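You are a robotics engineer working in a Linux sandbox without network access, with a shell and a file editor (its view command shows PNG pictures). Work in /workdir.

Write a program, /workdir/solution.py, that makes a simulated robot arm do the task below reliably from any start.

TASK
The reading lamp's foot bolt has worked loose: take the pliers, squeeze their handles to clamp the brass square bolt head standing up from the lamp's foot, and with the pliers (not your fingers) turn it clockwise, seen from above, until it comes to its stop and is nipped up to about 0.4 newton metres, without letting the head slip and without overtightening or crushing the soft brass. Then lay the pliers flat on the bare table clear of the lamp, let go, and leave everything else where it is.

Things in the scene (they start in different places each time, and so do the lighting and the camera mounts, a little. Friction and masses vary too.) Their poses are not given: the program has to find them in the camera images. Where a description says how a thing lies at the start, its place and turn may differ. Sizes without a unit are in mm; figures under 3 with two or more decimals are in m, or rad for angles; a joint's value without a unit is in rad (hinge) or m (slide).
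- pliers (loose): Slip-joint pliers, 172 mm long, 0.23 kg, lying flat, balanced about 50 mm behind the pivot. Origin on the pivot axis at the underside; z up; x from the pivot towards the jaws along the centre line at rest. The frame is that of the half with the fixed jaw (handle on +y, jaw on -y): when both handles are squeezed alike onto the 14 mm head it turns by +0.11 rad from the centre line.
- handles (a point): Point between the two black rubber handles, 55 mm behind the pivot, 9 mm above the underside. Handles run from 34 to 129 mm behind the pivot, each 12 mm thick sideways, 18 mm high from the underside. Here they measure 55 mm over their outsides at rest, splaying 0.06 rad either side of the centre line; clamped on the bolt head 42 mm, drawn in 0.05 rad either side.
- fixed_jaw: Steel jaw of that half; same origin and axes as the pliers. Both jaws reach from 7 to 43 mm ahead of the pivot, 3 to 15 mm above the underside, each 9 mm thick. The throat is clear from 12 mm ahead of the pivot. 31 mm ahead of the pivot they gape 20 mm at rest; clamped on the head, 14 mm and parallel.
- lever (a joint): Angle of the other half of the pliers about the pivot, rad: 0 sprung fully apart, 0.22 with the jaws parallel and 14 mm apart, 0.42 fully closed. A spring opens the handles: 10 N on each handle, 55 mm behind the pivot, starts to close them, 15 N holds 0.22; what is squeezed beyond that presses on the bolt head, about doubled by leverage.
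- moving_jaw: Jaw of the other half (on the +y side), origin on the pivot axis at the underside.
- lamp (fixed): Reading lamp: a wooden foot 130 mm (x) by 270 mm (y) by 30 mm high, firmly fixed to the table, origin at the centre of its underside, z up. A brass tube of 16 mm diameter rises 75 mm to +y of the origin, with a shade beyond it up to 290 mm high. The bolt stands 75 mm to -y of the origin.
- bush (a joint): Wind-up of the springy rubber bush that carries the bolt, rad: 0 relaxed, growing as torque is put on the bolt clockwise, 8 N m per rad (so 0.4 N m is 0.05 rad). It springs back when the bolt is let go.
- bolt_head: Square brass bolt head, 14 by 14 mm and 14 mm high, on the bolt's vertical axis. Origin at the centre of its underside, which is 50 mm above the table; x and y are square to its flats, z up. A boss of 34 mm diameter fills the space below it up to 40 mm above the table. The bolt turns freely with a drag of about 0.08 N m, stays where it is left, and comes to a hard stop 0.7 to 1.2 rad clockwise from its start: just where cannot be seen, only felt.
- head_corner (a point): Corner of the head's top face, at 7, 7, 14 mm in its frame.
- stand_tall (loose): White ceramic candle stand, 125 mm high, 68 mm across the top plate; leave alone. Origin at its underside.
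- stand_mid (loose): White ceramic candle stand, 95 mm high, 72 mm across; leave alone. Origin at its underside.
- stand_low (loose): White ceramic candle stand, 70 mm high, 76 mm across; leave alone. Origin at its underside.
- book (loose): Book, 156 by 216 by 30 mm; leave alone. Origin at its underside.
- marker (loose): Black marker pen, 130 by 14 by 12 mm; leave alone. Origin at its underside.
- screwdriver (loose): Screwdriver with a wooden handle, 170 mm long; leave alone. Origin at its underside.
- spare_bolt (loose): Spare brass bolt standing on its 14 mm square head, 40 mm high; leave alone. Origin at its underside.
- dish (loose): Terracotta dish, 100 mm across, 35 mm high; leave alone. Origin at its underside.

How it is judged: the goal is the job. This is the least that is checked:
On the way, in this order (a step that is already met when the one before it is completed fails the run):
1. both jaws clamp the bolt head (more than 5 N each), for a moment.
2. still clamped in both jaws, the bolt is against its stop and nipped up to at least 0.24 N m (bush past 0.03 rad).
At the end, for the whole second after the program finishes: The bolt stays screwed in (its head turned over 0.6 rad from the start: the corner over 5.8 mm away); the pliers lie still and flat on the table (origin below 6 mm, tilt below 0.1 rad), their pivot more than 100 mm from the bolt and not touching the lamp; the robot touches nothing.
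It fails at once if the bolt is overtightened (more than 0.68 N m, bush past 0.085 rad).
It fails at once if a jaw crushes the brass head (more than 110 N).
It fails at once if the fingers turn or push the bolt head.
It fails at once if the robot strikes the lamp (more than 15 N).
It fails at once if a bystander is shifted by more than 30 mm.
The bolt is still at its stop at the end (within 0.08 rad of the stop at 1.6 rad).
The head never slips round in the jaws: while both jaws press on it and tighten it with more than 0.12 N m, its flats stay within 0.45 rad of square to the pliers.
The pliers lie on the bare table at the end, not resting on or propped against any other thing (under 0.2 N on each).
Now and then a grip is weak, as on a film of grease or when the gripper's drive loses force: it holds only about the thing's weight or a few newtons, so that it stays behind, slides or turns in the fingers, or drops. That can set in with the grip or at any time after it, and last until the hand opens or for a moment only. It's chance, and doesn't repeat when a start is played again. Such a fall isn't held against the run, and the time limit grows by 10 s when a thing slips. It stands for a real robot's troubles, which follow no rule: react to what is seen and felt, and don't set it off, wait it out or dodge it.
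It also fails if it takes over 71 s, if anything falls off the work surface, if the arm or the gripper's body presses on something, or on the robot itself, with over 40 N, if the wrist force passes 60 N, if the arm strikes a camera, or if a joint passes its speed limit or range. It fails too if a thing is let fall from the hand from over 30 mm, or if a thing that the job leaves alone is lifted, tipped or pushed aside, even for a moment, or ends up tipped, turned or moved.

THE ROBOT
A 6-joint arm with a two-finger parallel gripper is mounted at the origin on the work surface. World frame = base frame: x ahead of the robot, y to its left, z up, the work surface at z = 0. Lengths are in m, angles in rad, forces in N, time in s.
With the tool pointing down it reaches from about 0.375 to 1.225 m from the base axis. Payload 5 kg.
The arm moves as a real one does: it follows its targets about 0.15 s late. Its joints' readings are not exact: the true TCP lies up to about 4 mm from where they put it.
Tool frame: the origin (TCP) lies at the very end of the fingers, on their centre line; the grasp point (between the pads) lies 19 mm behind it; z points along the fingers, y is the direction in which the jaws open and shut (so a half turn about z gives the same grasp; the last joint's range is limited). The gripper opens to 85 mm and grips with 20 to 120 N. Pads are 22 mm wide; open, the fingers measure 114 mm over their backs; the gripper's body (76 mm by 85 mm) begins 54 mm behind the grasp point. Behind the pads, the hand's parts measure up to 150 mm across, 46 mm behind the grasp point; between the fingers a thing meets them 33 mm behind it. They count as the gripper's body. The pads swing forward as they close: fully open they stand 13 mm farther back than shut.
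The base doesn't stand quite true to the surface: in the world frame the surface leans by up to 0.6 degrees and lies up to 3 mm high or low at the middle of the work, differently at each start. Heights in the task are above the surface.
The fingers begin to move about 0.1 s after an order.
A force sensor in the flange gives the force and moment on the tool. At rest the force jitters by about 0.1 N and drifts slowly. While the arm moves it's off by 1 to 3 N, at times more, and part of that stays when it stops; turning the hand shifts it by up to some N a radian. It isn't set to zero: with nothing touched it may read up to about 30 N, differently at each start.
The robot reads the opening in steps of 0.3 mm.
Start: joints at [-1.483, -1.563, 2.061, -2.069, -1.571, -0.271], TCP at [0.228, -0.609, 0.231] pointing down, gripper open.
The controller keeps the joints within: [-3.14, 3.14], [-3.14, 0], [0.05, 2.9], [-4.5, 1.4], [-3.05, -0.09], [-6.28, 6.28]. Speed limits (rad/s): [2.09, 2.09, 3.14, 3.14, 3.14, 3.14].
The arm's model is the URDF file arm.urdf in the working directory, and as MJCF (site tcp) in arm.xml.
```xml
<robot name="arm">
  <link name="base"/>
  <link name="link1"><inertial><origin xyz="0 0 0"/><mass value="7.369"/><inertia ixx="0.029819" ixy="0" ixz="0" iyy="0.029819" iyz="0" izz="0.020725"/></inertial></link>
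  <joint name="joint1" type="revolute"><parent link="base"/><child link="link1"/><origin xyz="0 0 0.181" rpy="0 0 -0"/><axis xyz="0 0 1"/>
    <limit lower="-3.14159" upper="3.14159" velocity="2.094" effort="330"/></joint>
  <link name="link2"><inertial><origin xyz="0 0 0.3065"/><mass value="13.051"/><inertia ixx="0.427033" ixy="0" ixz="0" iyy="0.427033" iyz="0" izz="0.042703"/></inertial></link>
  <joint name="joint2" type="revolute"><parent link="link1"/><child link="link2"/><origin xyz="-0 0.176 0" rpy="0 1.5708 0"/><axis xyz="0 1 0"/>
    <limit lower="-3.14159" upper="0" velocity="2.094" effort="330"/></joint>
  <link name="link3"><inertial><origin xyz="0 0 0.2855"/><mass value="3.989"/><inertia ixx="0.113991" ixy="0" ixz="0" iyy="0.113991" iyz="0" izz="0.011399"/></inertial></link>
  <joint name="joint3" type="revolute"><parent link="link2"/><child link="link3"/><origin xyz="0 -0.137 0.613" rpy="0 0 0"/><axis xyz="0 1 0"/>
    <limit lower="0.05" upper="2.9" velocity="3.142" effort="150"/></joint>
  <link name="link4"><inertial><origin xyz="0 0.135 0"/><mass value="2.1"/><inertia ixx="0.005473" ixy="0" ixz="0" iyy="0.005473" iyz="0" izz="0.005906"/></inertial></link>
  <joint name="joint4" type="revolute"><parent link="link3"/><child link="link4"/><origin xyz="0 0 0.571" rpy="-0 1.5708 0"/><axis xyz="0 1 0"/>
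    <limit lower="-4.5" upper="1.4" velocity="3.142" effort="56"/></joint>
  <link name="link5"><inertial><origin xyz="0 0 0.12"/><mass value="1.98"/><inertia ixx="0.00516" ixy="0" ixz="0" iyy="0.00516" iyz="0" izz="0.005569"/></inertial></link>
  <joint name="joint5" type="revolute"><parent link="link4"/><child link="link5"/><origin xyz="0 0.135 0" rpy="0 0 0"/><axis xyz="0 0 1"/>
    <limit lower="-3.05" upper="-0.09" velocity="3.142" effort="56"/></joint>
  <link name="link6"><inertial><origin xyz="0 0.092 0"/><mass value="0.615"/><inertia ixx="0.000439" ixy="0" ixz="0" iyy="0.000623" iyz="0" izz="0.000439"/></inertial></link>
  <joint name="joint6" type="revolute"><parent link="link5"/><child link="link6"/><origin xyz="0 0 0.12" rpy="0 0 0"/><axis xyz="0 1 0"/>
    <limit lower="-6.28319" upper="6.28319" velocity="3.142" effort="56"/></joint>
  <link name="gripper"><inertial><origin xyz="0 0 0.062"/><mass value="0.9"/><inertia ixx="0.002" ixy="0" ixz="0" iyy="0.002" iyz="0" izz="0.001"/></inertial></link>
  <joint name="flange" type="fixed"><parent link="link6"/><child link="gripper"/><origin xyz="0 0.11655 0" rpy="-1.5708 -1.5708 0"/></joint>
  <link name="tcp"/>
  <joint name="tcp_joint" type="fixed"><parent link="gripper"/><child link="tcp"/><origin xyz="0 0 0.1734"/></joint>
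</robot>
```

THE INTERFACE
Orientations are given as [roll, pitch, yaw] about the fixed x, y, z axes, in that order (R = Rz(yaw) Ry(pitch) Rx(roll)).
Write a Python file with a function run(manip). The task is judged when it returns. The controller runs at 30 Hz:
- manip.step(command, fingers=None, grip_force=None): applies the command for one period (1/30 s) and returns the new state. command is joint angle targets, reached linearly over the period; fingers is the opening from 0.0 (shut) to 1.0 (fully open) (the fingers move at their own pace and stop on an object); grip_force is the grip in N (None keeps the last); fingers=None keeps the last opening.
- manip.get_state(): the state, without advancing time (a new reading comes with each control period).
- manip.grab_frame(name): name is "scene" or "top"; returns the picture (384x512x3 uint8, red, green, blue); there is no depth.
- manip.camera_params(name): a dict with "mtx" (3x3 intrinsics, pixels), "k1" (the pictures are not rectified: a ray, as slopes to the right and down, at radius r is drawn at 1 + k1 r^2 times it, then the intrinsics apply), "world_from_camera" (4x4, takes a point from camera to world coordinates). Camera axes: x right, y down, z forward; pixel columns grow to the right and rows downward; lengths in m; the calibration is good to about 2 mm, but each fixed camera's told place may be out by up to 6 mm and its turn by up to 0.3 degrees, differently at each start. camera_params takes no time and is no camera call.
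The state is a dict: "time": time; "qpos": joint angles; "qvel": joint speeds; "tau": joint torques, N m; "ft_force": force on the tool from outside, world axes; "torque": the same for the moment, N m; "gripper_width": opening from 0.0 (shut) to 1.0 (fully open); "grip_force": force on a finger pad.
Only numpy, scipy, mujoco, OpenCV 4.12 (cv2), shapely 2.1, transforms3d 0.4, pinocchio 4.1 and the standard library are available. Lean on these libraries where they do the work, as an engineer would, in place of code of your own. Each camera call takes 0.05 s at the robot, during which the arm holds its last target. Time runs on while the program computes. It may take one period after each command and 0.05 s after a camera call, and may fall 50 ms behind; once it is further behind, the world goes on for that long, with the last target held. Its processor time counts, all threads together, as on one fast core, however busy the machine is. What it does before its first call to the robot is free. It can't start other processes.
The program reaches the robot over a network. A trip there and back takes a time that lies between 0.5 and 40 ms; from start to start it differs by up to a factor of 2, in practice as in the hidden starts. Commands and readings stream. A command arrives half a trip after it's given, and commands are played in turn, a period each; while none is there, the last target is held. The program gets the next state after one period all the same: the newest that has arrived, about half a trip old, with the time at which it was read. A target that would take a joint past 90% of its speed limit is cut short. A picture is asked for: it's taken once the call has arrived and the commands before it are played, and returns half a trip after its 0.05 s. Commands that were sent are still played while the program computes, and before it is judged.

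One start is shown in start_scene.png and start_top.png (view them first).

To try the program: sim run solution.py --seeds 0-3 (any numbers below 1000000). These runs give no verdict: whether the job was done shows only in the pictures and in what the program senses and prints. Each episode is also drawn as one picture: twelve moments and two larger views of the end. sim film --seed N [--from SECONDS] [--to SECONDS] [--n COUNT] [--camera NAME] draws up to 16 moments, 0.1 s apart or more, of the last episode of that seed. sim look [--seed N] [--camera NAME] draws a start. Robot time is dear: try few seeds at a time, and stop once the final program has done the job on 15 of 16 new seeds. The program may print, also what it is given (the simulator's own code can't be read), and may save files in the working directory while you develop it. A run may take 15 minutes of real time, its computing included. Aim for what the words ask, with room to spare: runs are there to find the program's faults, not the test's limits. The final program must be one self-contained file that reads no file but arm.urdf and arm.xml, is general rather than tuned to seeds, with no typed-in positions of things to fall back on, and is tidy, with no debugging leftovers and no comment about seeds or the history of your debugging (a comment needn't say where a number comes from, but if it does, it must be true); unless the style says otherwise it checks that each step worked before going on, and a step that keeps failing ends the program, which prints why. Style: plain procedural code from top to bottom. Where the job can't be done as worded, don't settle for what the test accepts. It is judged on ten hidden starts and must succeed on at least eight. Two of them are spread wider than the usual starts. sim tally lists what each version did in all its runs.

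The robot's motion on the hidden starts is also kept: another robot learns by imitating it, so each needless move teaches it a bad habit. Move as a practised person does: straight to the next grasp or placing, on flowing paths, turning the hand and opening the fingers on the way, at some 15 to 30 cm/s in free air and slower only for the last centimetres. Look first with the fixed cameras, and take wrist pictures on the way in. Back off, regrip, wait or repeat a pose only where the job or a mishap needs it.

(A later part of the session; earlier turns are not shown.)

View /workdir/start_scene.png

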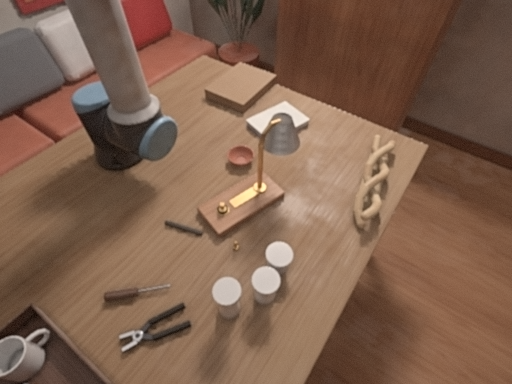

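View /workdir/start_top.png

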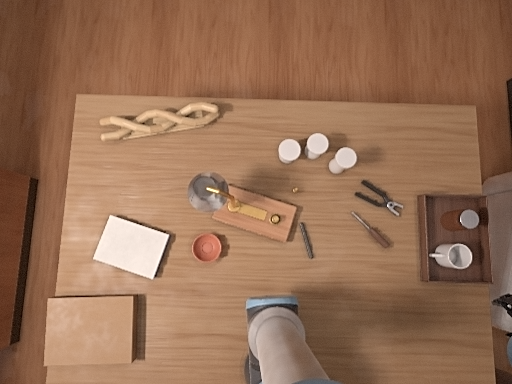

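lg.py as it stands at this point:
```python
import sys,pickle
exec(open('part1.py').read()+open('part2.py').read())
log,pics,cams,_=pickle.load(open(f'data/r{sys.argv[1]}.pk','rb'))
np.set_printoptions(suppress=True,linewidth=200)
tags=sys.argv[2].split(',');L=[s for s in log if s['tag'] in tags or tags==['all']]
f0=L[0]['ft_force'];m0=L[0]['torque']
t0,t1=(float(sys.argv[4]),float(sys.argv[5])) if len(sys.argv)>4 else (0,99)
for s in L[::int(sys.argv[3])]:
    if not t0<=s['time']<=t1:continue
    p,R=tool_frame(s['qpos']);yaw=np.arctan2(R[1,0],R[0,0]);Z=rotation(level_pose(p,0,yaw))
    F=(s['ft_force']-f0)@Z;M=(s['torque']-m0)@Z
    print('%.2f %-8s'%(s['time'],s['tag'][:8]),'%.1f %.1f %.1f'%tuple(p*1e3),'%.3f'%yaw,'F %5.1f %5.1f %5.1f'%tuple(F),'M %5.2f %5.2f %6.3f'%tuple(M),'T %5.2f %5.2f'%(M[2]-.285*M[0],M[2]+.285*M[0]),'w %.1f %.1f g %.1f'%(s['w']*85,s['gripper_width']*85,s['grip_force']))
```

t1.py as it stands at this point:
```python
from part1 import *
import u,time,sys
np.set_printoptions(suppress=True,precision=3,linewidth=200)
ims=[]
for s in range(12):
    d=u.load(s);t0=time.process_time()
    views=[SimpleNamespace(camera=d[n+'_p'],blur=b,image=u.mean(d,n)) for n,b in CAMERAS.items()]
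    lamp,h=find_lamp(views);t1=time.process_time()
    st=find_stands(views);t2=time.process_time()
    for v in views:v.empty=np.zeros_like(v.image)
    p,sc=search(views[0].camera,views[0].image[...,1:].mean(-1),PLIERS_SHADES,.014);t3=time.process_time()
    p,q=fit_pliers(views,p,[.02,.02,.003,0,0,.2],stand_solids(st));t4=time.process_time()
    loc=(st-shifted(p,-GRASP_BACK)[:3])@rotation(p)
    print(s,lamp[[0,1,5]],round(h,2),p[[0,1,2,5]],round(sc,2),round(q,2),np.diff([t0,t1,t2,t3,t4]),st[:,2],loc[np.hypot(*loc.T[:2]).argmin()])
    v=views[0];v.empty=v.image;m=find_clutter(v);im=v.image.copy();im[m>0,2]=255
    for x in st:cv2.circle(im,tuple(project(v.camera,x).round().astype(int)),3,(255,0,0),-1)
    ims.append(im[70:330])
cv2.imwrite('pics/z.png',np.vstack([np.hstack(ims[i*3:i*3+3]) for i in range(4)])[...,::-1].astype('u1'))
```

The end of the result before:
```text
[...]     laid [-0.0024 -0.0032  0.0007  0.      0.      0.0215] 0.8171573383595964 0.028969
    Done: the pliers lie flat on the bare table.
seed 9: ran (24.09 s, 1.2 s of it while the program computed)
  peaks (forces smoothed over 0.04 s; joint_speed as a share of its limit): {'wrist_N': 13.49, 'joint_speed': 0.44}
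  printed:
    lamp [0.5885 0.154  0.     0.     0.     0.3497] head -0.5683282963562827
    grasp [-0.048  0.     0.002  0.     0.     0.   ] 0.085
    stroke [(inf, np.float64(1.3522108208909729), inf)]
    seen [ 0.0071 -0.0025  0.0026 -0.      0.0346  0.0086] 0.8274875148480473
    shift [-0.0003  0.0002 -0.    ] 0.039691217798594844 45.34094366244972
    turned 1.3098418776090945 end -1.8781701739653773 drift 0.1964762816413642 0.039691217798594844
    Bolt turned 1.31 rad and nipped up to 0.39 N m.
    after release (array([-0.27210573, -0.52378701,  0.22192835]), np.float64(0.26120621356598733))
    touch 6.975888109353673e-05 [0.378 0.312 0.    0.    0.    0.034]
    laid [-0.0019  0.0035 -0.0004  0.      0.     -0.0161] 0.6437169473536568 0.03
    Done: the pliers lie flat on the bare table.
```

```bash
cd /workdir; cat > dr.py <<'E'
import sys,pickle
exec(open('part1.py').read()+open('part2.py').read())
col=dict(pick_up=(200,0,0),take_aim=(0,150,0),tighten=(0,0,255),lay_down=(200,0,200),squeeze=(0,180,255))
rows=[]
for sd in sys.argv[1:]:
    log=pickle.load(open(f'data/r{sd}.pk','rb'))[0]
    q=np.array([s['qpos'][5] for s in log]);V=[]
    for s in log:
        p,R=tool_frame(s['qpos']);V.append(np.r_[s['ft_force']@R,s['torque']@R,s['torque']])
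    V=np.array(V);t=[]
    for k in(0,3,4,6,8):
        im=np.full((250,320,3),255,'u1');lo,hi=np.percentile(V[:,k],[2,98]);lo,hi=lo-.1*(hi-lo),hi+.1*(hi-lo)
        for s,x,y in zip(log,q,V[:,k]):cv2.circle(im,(int(10+300*(x-q.min())/np.ptp(q)),int(240-220*(y-lo)/(hi-lo))),1,col.get(s['tag'],(90,90,90)),-1)
        cv2.putText(im,f's{sd} {"Fx Fy Fz Mx My Mz MxW MyW MzW".split()[k]} {lo:.2f}..{hi:.2f} q {q.min():.1f}..{q.max():.1f}',(3,14),0,.45,0);im[:,0]=0;im[0]=0;t.append(im)
    rows.append(np.hstack(t))
cv2.imwrite('pics/z.png',np.vstack(rows))
E
python3 dr.py 2 5 7 9 6; python3 lg.py 2 work_bolt,slide_on,run 2 | head -36
```

View /workdir/pics/z.png

```text
8.51 work_bol 501.7 79.9 49.9 -2.517 F   0.0   0.0   0.0 M  0.00  0.00  0.000 T  0.00  0.00 w 52.5 52.6 g 9.8
8.57 work_bol 501.7 79.9 49.9 -2.517 F  -0.3   0.0  -0.0 M  0.02  0.02  0.003 T -0.00  0.01 w 52.5 52.6 g 9.8
8.64 slide_on 501.7 79.9 49.9 -2.517 F   0.0   0.2   0.2 M  0.01  0.03 -0.006 T -0.01 -0.00 w 52.5 52.6 g 9.8
8.71 slide_on 501.7 79.9 49.9 -2.517 F  -0.1   0.1   0.1 M -0.00  0.01 -0.005 T -0.00 -0.01 w 52.5 52.6 g 9.8
8.78 slide_on 501.7 80.0 49.9 -2.516 F   0.1   0.3   0.2 M  0.01 -0.00  0.009 T  0.01  0.01 w 52.5 52.6 g 9.8
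8.84 slide_on 501.9 80.3 49.8 -2.514 F   0.2   0.2   0.6 M -0.00 -0.02  0.002 T  0.00  0.00 w 52.5 52.6 g 9.8
8.91 slide_on 502.4 80.9 49.9 -2.508 F   0.1   0.2   0.2 M  0.02  0.00 -0.002 T -0.01  0.00 w 52.5 52.6 g 9.8
8.97 slide_on 503.0 81.8 49.9 -2.501 F  -0.2   0.3   0.1 M -0.01  0.04 -0.018 T -0.02 -0.02 w 52.5 52.6 g 9.8
9.04 slide_on 503.8 82.8 49.9 -2.494 F   0.2   0.1   0.1 M  0.01  0.06  0.002 T  0.00  0.00 w 52.5 52.6 g 9.8
9.11 slide_on 504.6 83.6 49.9 -2.490 F   0.1  -0.3   0.1 M  0.03  0.07  0.016 T  0.01  0.03 w 52.5 52.6 g 9.8
9.18 slide_on 505.6 84.5 49.9 -2.487 F   0.3   0.2  -0.2 M  0.01  0.07 -0.006 T -0.01 -0.00 w 52.5 52.6 g 9.8
9.24 slide_on 506.8 85.5 49.9 -2.486 F   0.2   0.1  -0.5 M  0.01  0.06  0.000 T -0.00  0.00 w 52.5 52.6 g 9.8
9.31 slide_on 508.5 86.7 49.9 -2.486 F   0.2   0.1  -0.1 M -0.00  0.05  0.000 T  0.00 -0.00 w 52.5 52.6 g 9.8
9.38 slide_on 510.4 88.1 49.9 -2.486 F   0.2  -0.2   0.3 M -0.01  0.07 -0.000 T  0.00 -0.00 w 52.5 52.6 g 9.8
9.44 slide_on 512.3 89.5 49.8 -2.486 F  13.1  -0.6   1.2 M -0.30 -3.62 -0.019 T  0.07 -0.11 w 52.5 52.6 g 13.6
9.51 run      513.3 90.7 49.2 -2.486 F  19.6  -1.2   0.5 M -0.39 -5.11 -0.108 T  0.00 -0.22 w 52.5 52.6 g 15.2
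9.57 run      514.8 91.8 49.1 -2.486 F  14.9   1.2   0.9 M  0.36 -3.98 -0.272 T -0.37 -0.17 w 52.5 52.6 g 15.5
9.64 run      515.9 92.2 49.4 -2.486 F  13.2   5.2   1.5 M  1.41 -3.62 -0.576 T -0.98 -0.17 w 52.5 52.6 g 16.5
9.71 run      515.9 91.7 49.6 -2.486 F   7.6   4.7   0.7 M  1.30 -2.09 -0.474 T -0.84 -0.10 w 52.5 52.6 g 14.5
9.78 run      514.8 90.7 49.8 -2.486 F  -0.9  -0.2   0.0 M -0.04  0.24  0.015 T  0.03  0.00 w 52.5 52.6 g 9.9
9.84 run      512.5 88.7 49.9 -2.485 F  -0.8   0.0  -0.1 M  0.01  0.13 -0.010 T -0.01 -0.01 w 52.5 52.6 g 10.0
9.91 run      509.3 86.0 49.9 -2.485 F  -0.3   0.5  -0.4 M -0.01  0.11 -0.009 T -0.01 -0.01 w 52.5 52.6 g 10.0
9.97 run      505.9 83.0 49.9 -2.485 F  -0.4   0.9   0.4 M  0.03  0.09 -0.015 T -0.02 -0.01 w 52.5 52.6 g 10.0
10.04 run      502.6 80.2 49.9 -2.485 F  -0.4  -0.5   0.4 M  0.02  0.03 -0.018 T -0.02 -0.01 w 52.5 52.6 g 10.0
10.11 run      500.1 78.0 49.9 -2.486 F   0.0   0.4  -0.4 M  0.00 -0.00 -0.003 T -0.00 -0.00 w 52.5 52.6 g 10.0
10.71 work_bol 497.0 75.4 49.9 -2.485 F  -0.7   0.2  -0.3 M  0.01  0.07 -0.019 T -0.02 -0.02 w 52.5 52.6 g 10.0
10.78 work_bol 497.0 75.4 49.9 -2.485 F  -0.6  -0.0  -0.2 M -0.01  0.05 -0.005 T -0.00 -0.01 w 52.5 52.6 g 10.0
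10.84 slide_on 497.0 75.4 49.9 -2.485 F  -0.4   0.1  -0.3 M  0.02  0.08  0.005 T -0.00  0.01 w 52.5 52.6 g 10.0
10.91 slide_on 497.0 75.4 49.9 -2.485 F  -0.4   0.3  -0.3 M  0.01  0.07  0.001 T -0.00  0.00 w 52.5 52.6 g 10.0
10.97 slide_on 497.1 75.4 49.9 -2.485 F  -0.5   0.3  -0.0 M  0.01  0.07 -0.002 T -0.00  0.00 w 52.5 52.6 g 10.0
11.04 slide_on 497.3 75.5 50.0 -2.485 F  -0.4   0.1  -0.2 M  0.01  0.04  0.009 T  0.01  0.01 w 52.5 52.6 g 10.0
11.11 slide_on 497.9 75.8 50.1 -2.483 F  -0.1  -0.2   0.2 M -0.01  0.06 -0.004 T -0.00 -0.01 w 52.5 52.6 g 10.0
11.18 slide_on 499.0 76.3 50.4 -2.480 F  -0.2  -0.1  -0.1 M  0.02  0.05 -0.002 T -0.01  0.00 w 52.5 52.6 g 10.0
11.24 slide_on 500.5 77.0 50.7 -2.477 F   0.3  -0.1   0.3 M  0.01  0.07 -0.006 T -0.01 -0.00 w 52.5 52.6 g 10.0
11.31 slide_on 502.3 77.8 51.1 -2.472 F   0.4   0.0   0.4 M  0.02  0.09  0.020 T  0.01  0.03 w 52.5 52.6 g 10.0
11.38 slide_on 504.3 78.6 51.5 -2.468 F   0.7   0.3  -0.1 M  0.03  0.08 -0.002 T -0.01  0.01 w 52.5 52.6 g 10.0
```

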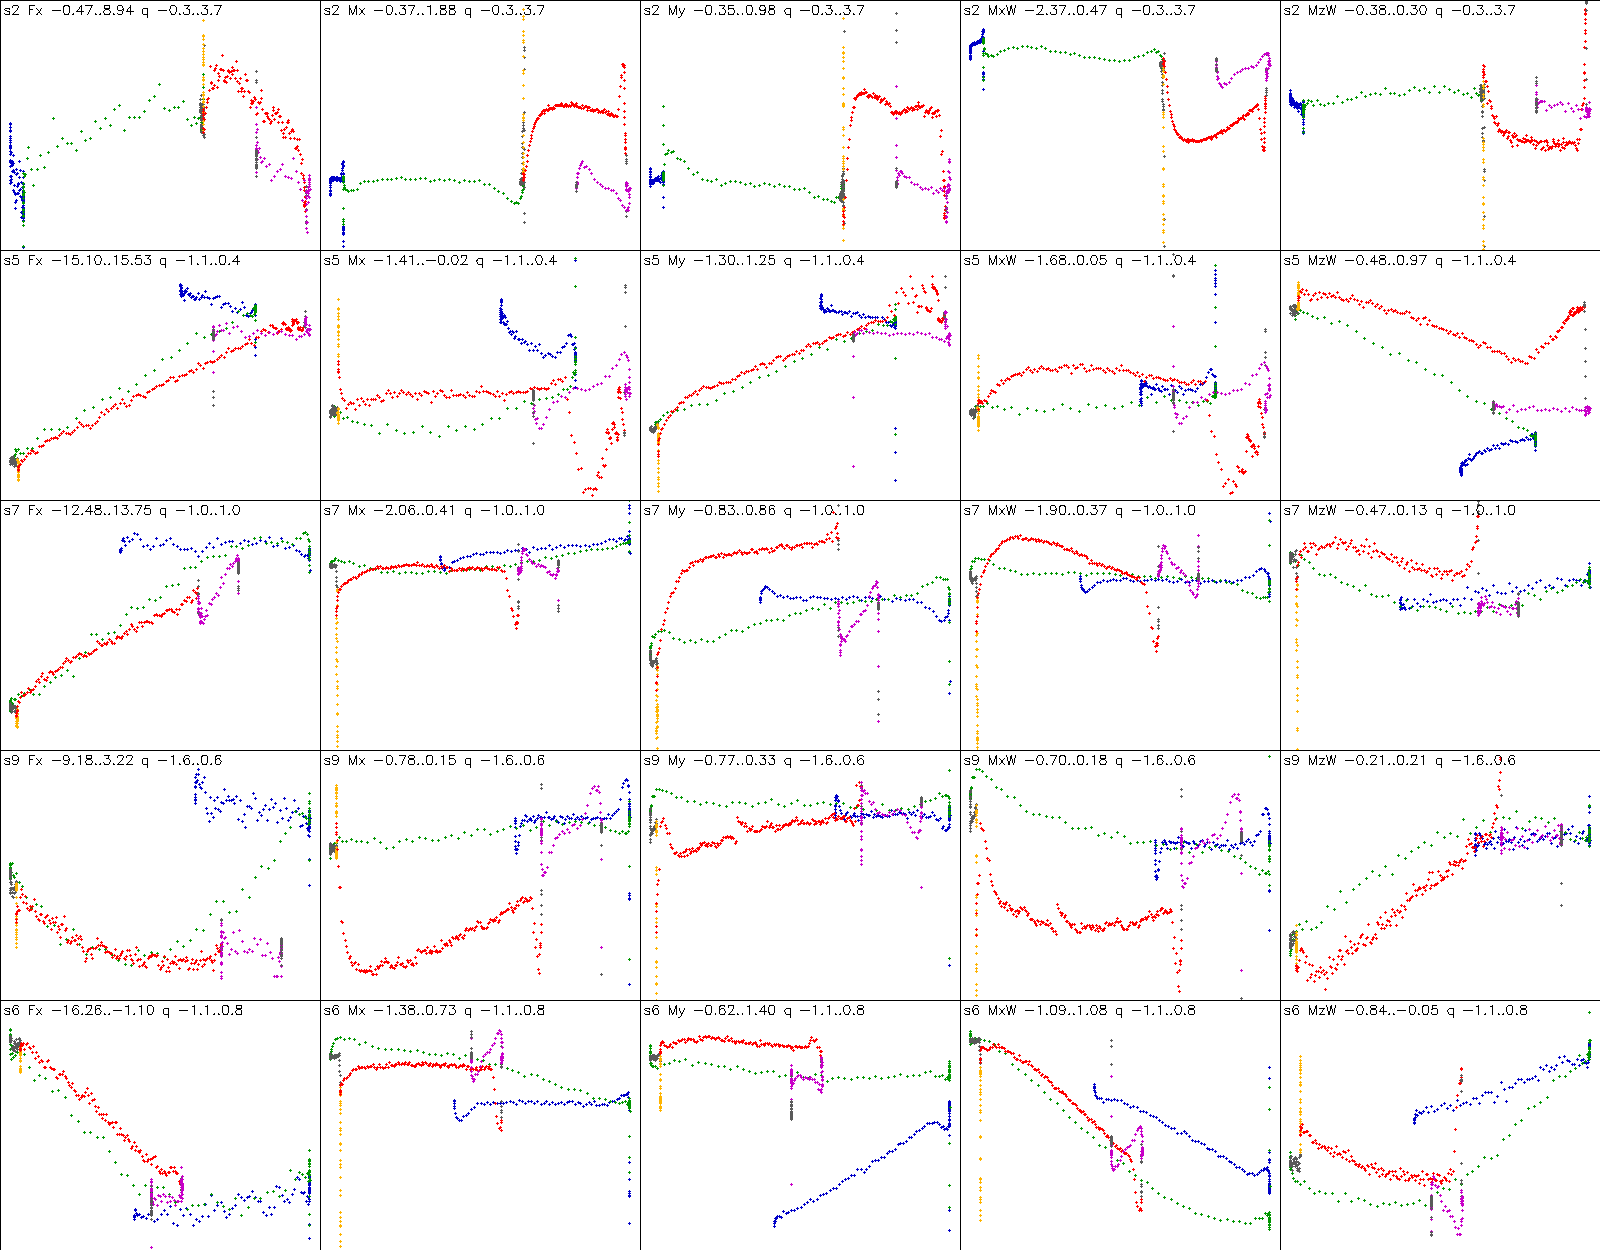

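```bash
cd /workdir; cat > am.py <<'E'
import sys,pickle,io,contextlib
exec(open('part1.py').read()+open('part2.py').read())
np.set_printoptions(suppress=True,linewidth=200,precision=1)
def replay(sd):
    log,pics,cams,dbg=pickle.load(open(f'data/r{sd}.pk','rb'));it=iter(pics)
    m=SimpleNamespace(camera_params=lambda n:cams[n],grab_frame=lambda n:next(it)[1])
    robot=SimpleNamespace(manip=m)
    with contextlib.redirect_stdout(io.StringIO()):scene,pl=survey(robot)
    scene.first=[v.image for v in scene.views]
    take_pictures(robot,scene.views,1)
    exp,seen,hand,robot.mount,robot.state=dbg[0];robot.target=hand
    return log,scene,robot,exp,seen,hand,pl
if __name__=='__main__':
  rows=[]
  for sd in sys.argv[1:]:
    log,scene,robot,exp,seen,hand,pl=replay(sd);sol=scene.solids+arm_solids(robot);t=[]
    print(sd,'joint',compose(inverse(exp),seen)*1e3)
    for v in scene.views:
        p,sh=fit_pliers([v],exp,[.01,.01,0,0,0,.1],sol,.05);print('   ',v.name,compose(inverse(exp),p)[[0,1,5]]*1e3,round(sh,2))
        c=project(v.camera,place(seen,[-.025,0,0])).astype(int)-[48,28];K=8
        im=v.image.copy();im[hidden_by(v,sol),2]+=70
        im=cv2.resize(im[c[1]:c[1]+56,c[0]:c[0]+96]*1.2,None,fx=K,fy=K,interpolation=2).clip(0,255).astype('u1')
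        for pose,shape in((seen,pliers_shape(.05)),(scene.lamp,bolt_shape(scene.heading-scene.lamp[5])[2:])):
          for P,_,_ in shape:cv2.polylines(im,[np.int32((project(v.camera,place(pose,P[len(P)//2:]))-c+.5)*K)],1,(0,255,0))
        t.append(im)
    rows.append(np.hstack(t))
  cv2.imwrite('pics/z.png',np.vstack(rows[:4])[...,::-1])
E
OMP_NUM_THREADS=1 python3 am.py 2 3 5 7 9 6
```

View /workdir/pics/z.png

```text
2 joint [  6.4  -3.3   1.3   0.  -24.7 -31.3]
    top [0. 0. 0.] 0.0
    scene [  6.2  -2.1 -11.8] 0.85
3 joint [ 0.5 -1.1 -5.2 -0.  51.1 27.2]
    top [-2.4  0.1 35.8] 0.74
    scene [ 1.1 -4.6 -6.8] 0.78
5 joint [  1.5  -1.1  -4.4   0.  -15.4 -49. ]
    top [ -1.6  -0.9 -35.7] 0.62
    scene [  2.2  -4.2 -41.4] 0.76
7 joint [ 0.5  2.1 -5.6 -0.  23.   4.1]
    top [  3.5  -1.9 -32.6] 0.81
    scene [ -0.8  -2.1 -12.9] 0.88
9 joint [ 7.1 -2.5  2.6 -0.  34.6  8.6]
    top [  6.1  -0.7 -57.9] 0.7
    scene [ 10.3  -1.  -10.4] 0.85
6 joint [ 2.3  1.4 -1.8 -0.  -5.7 12.6]
    top [ 0. -0.  0.] 0.0
    scene [ 2.5  0.4 16.5] 0.8
```

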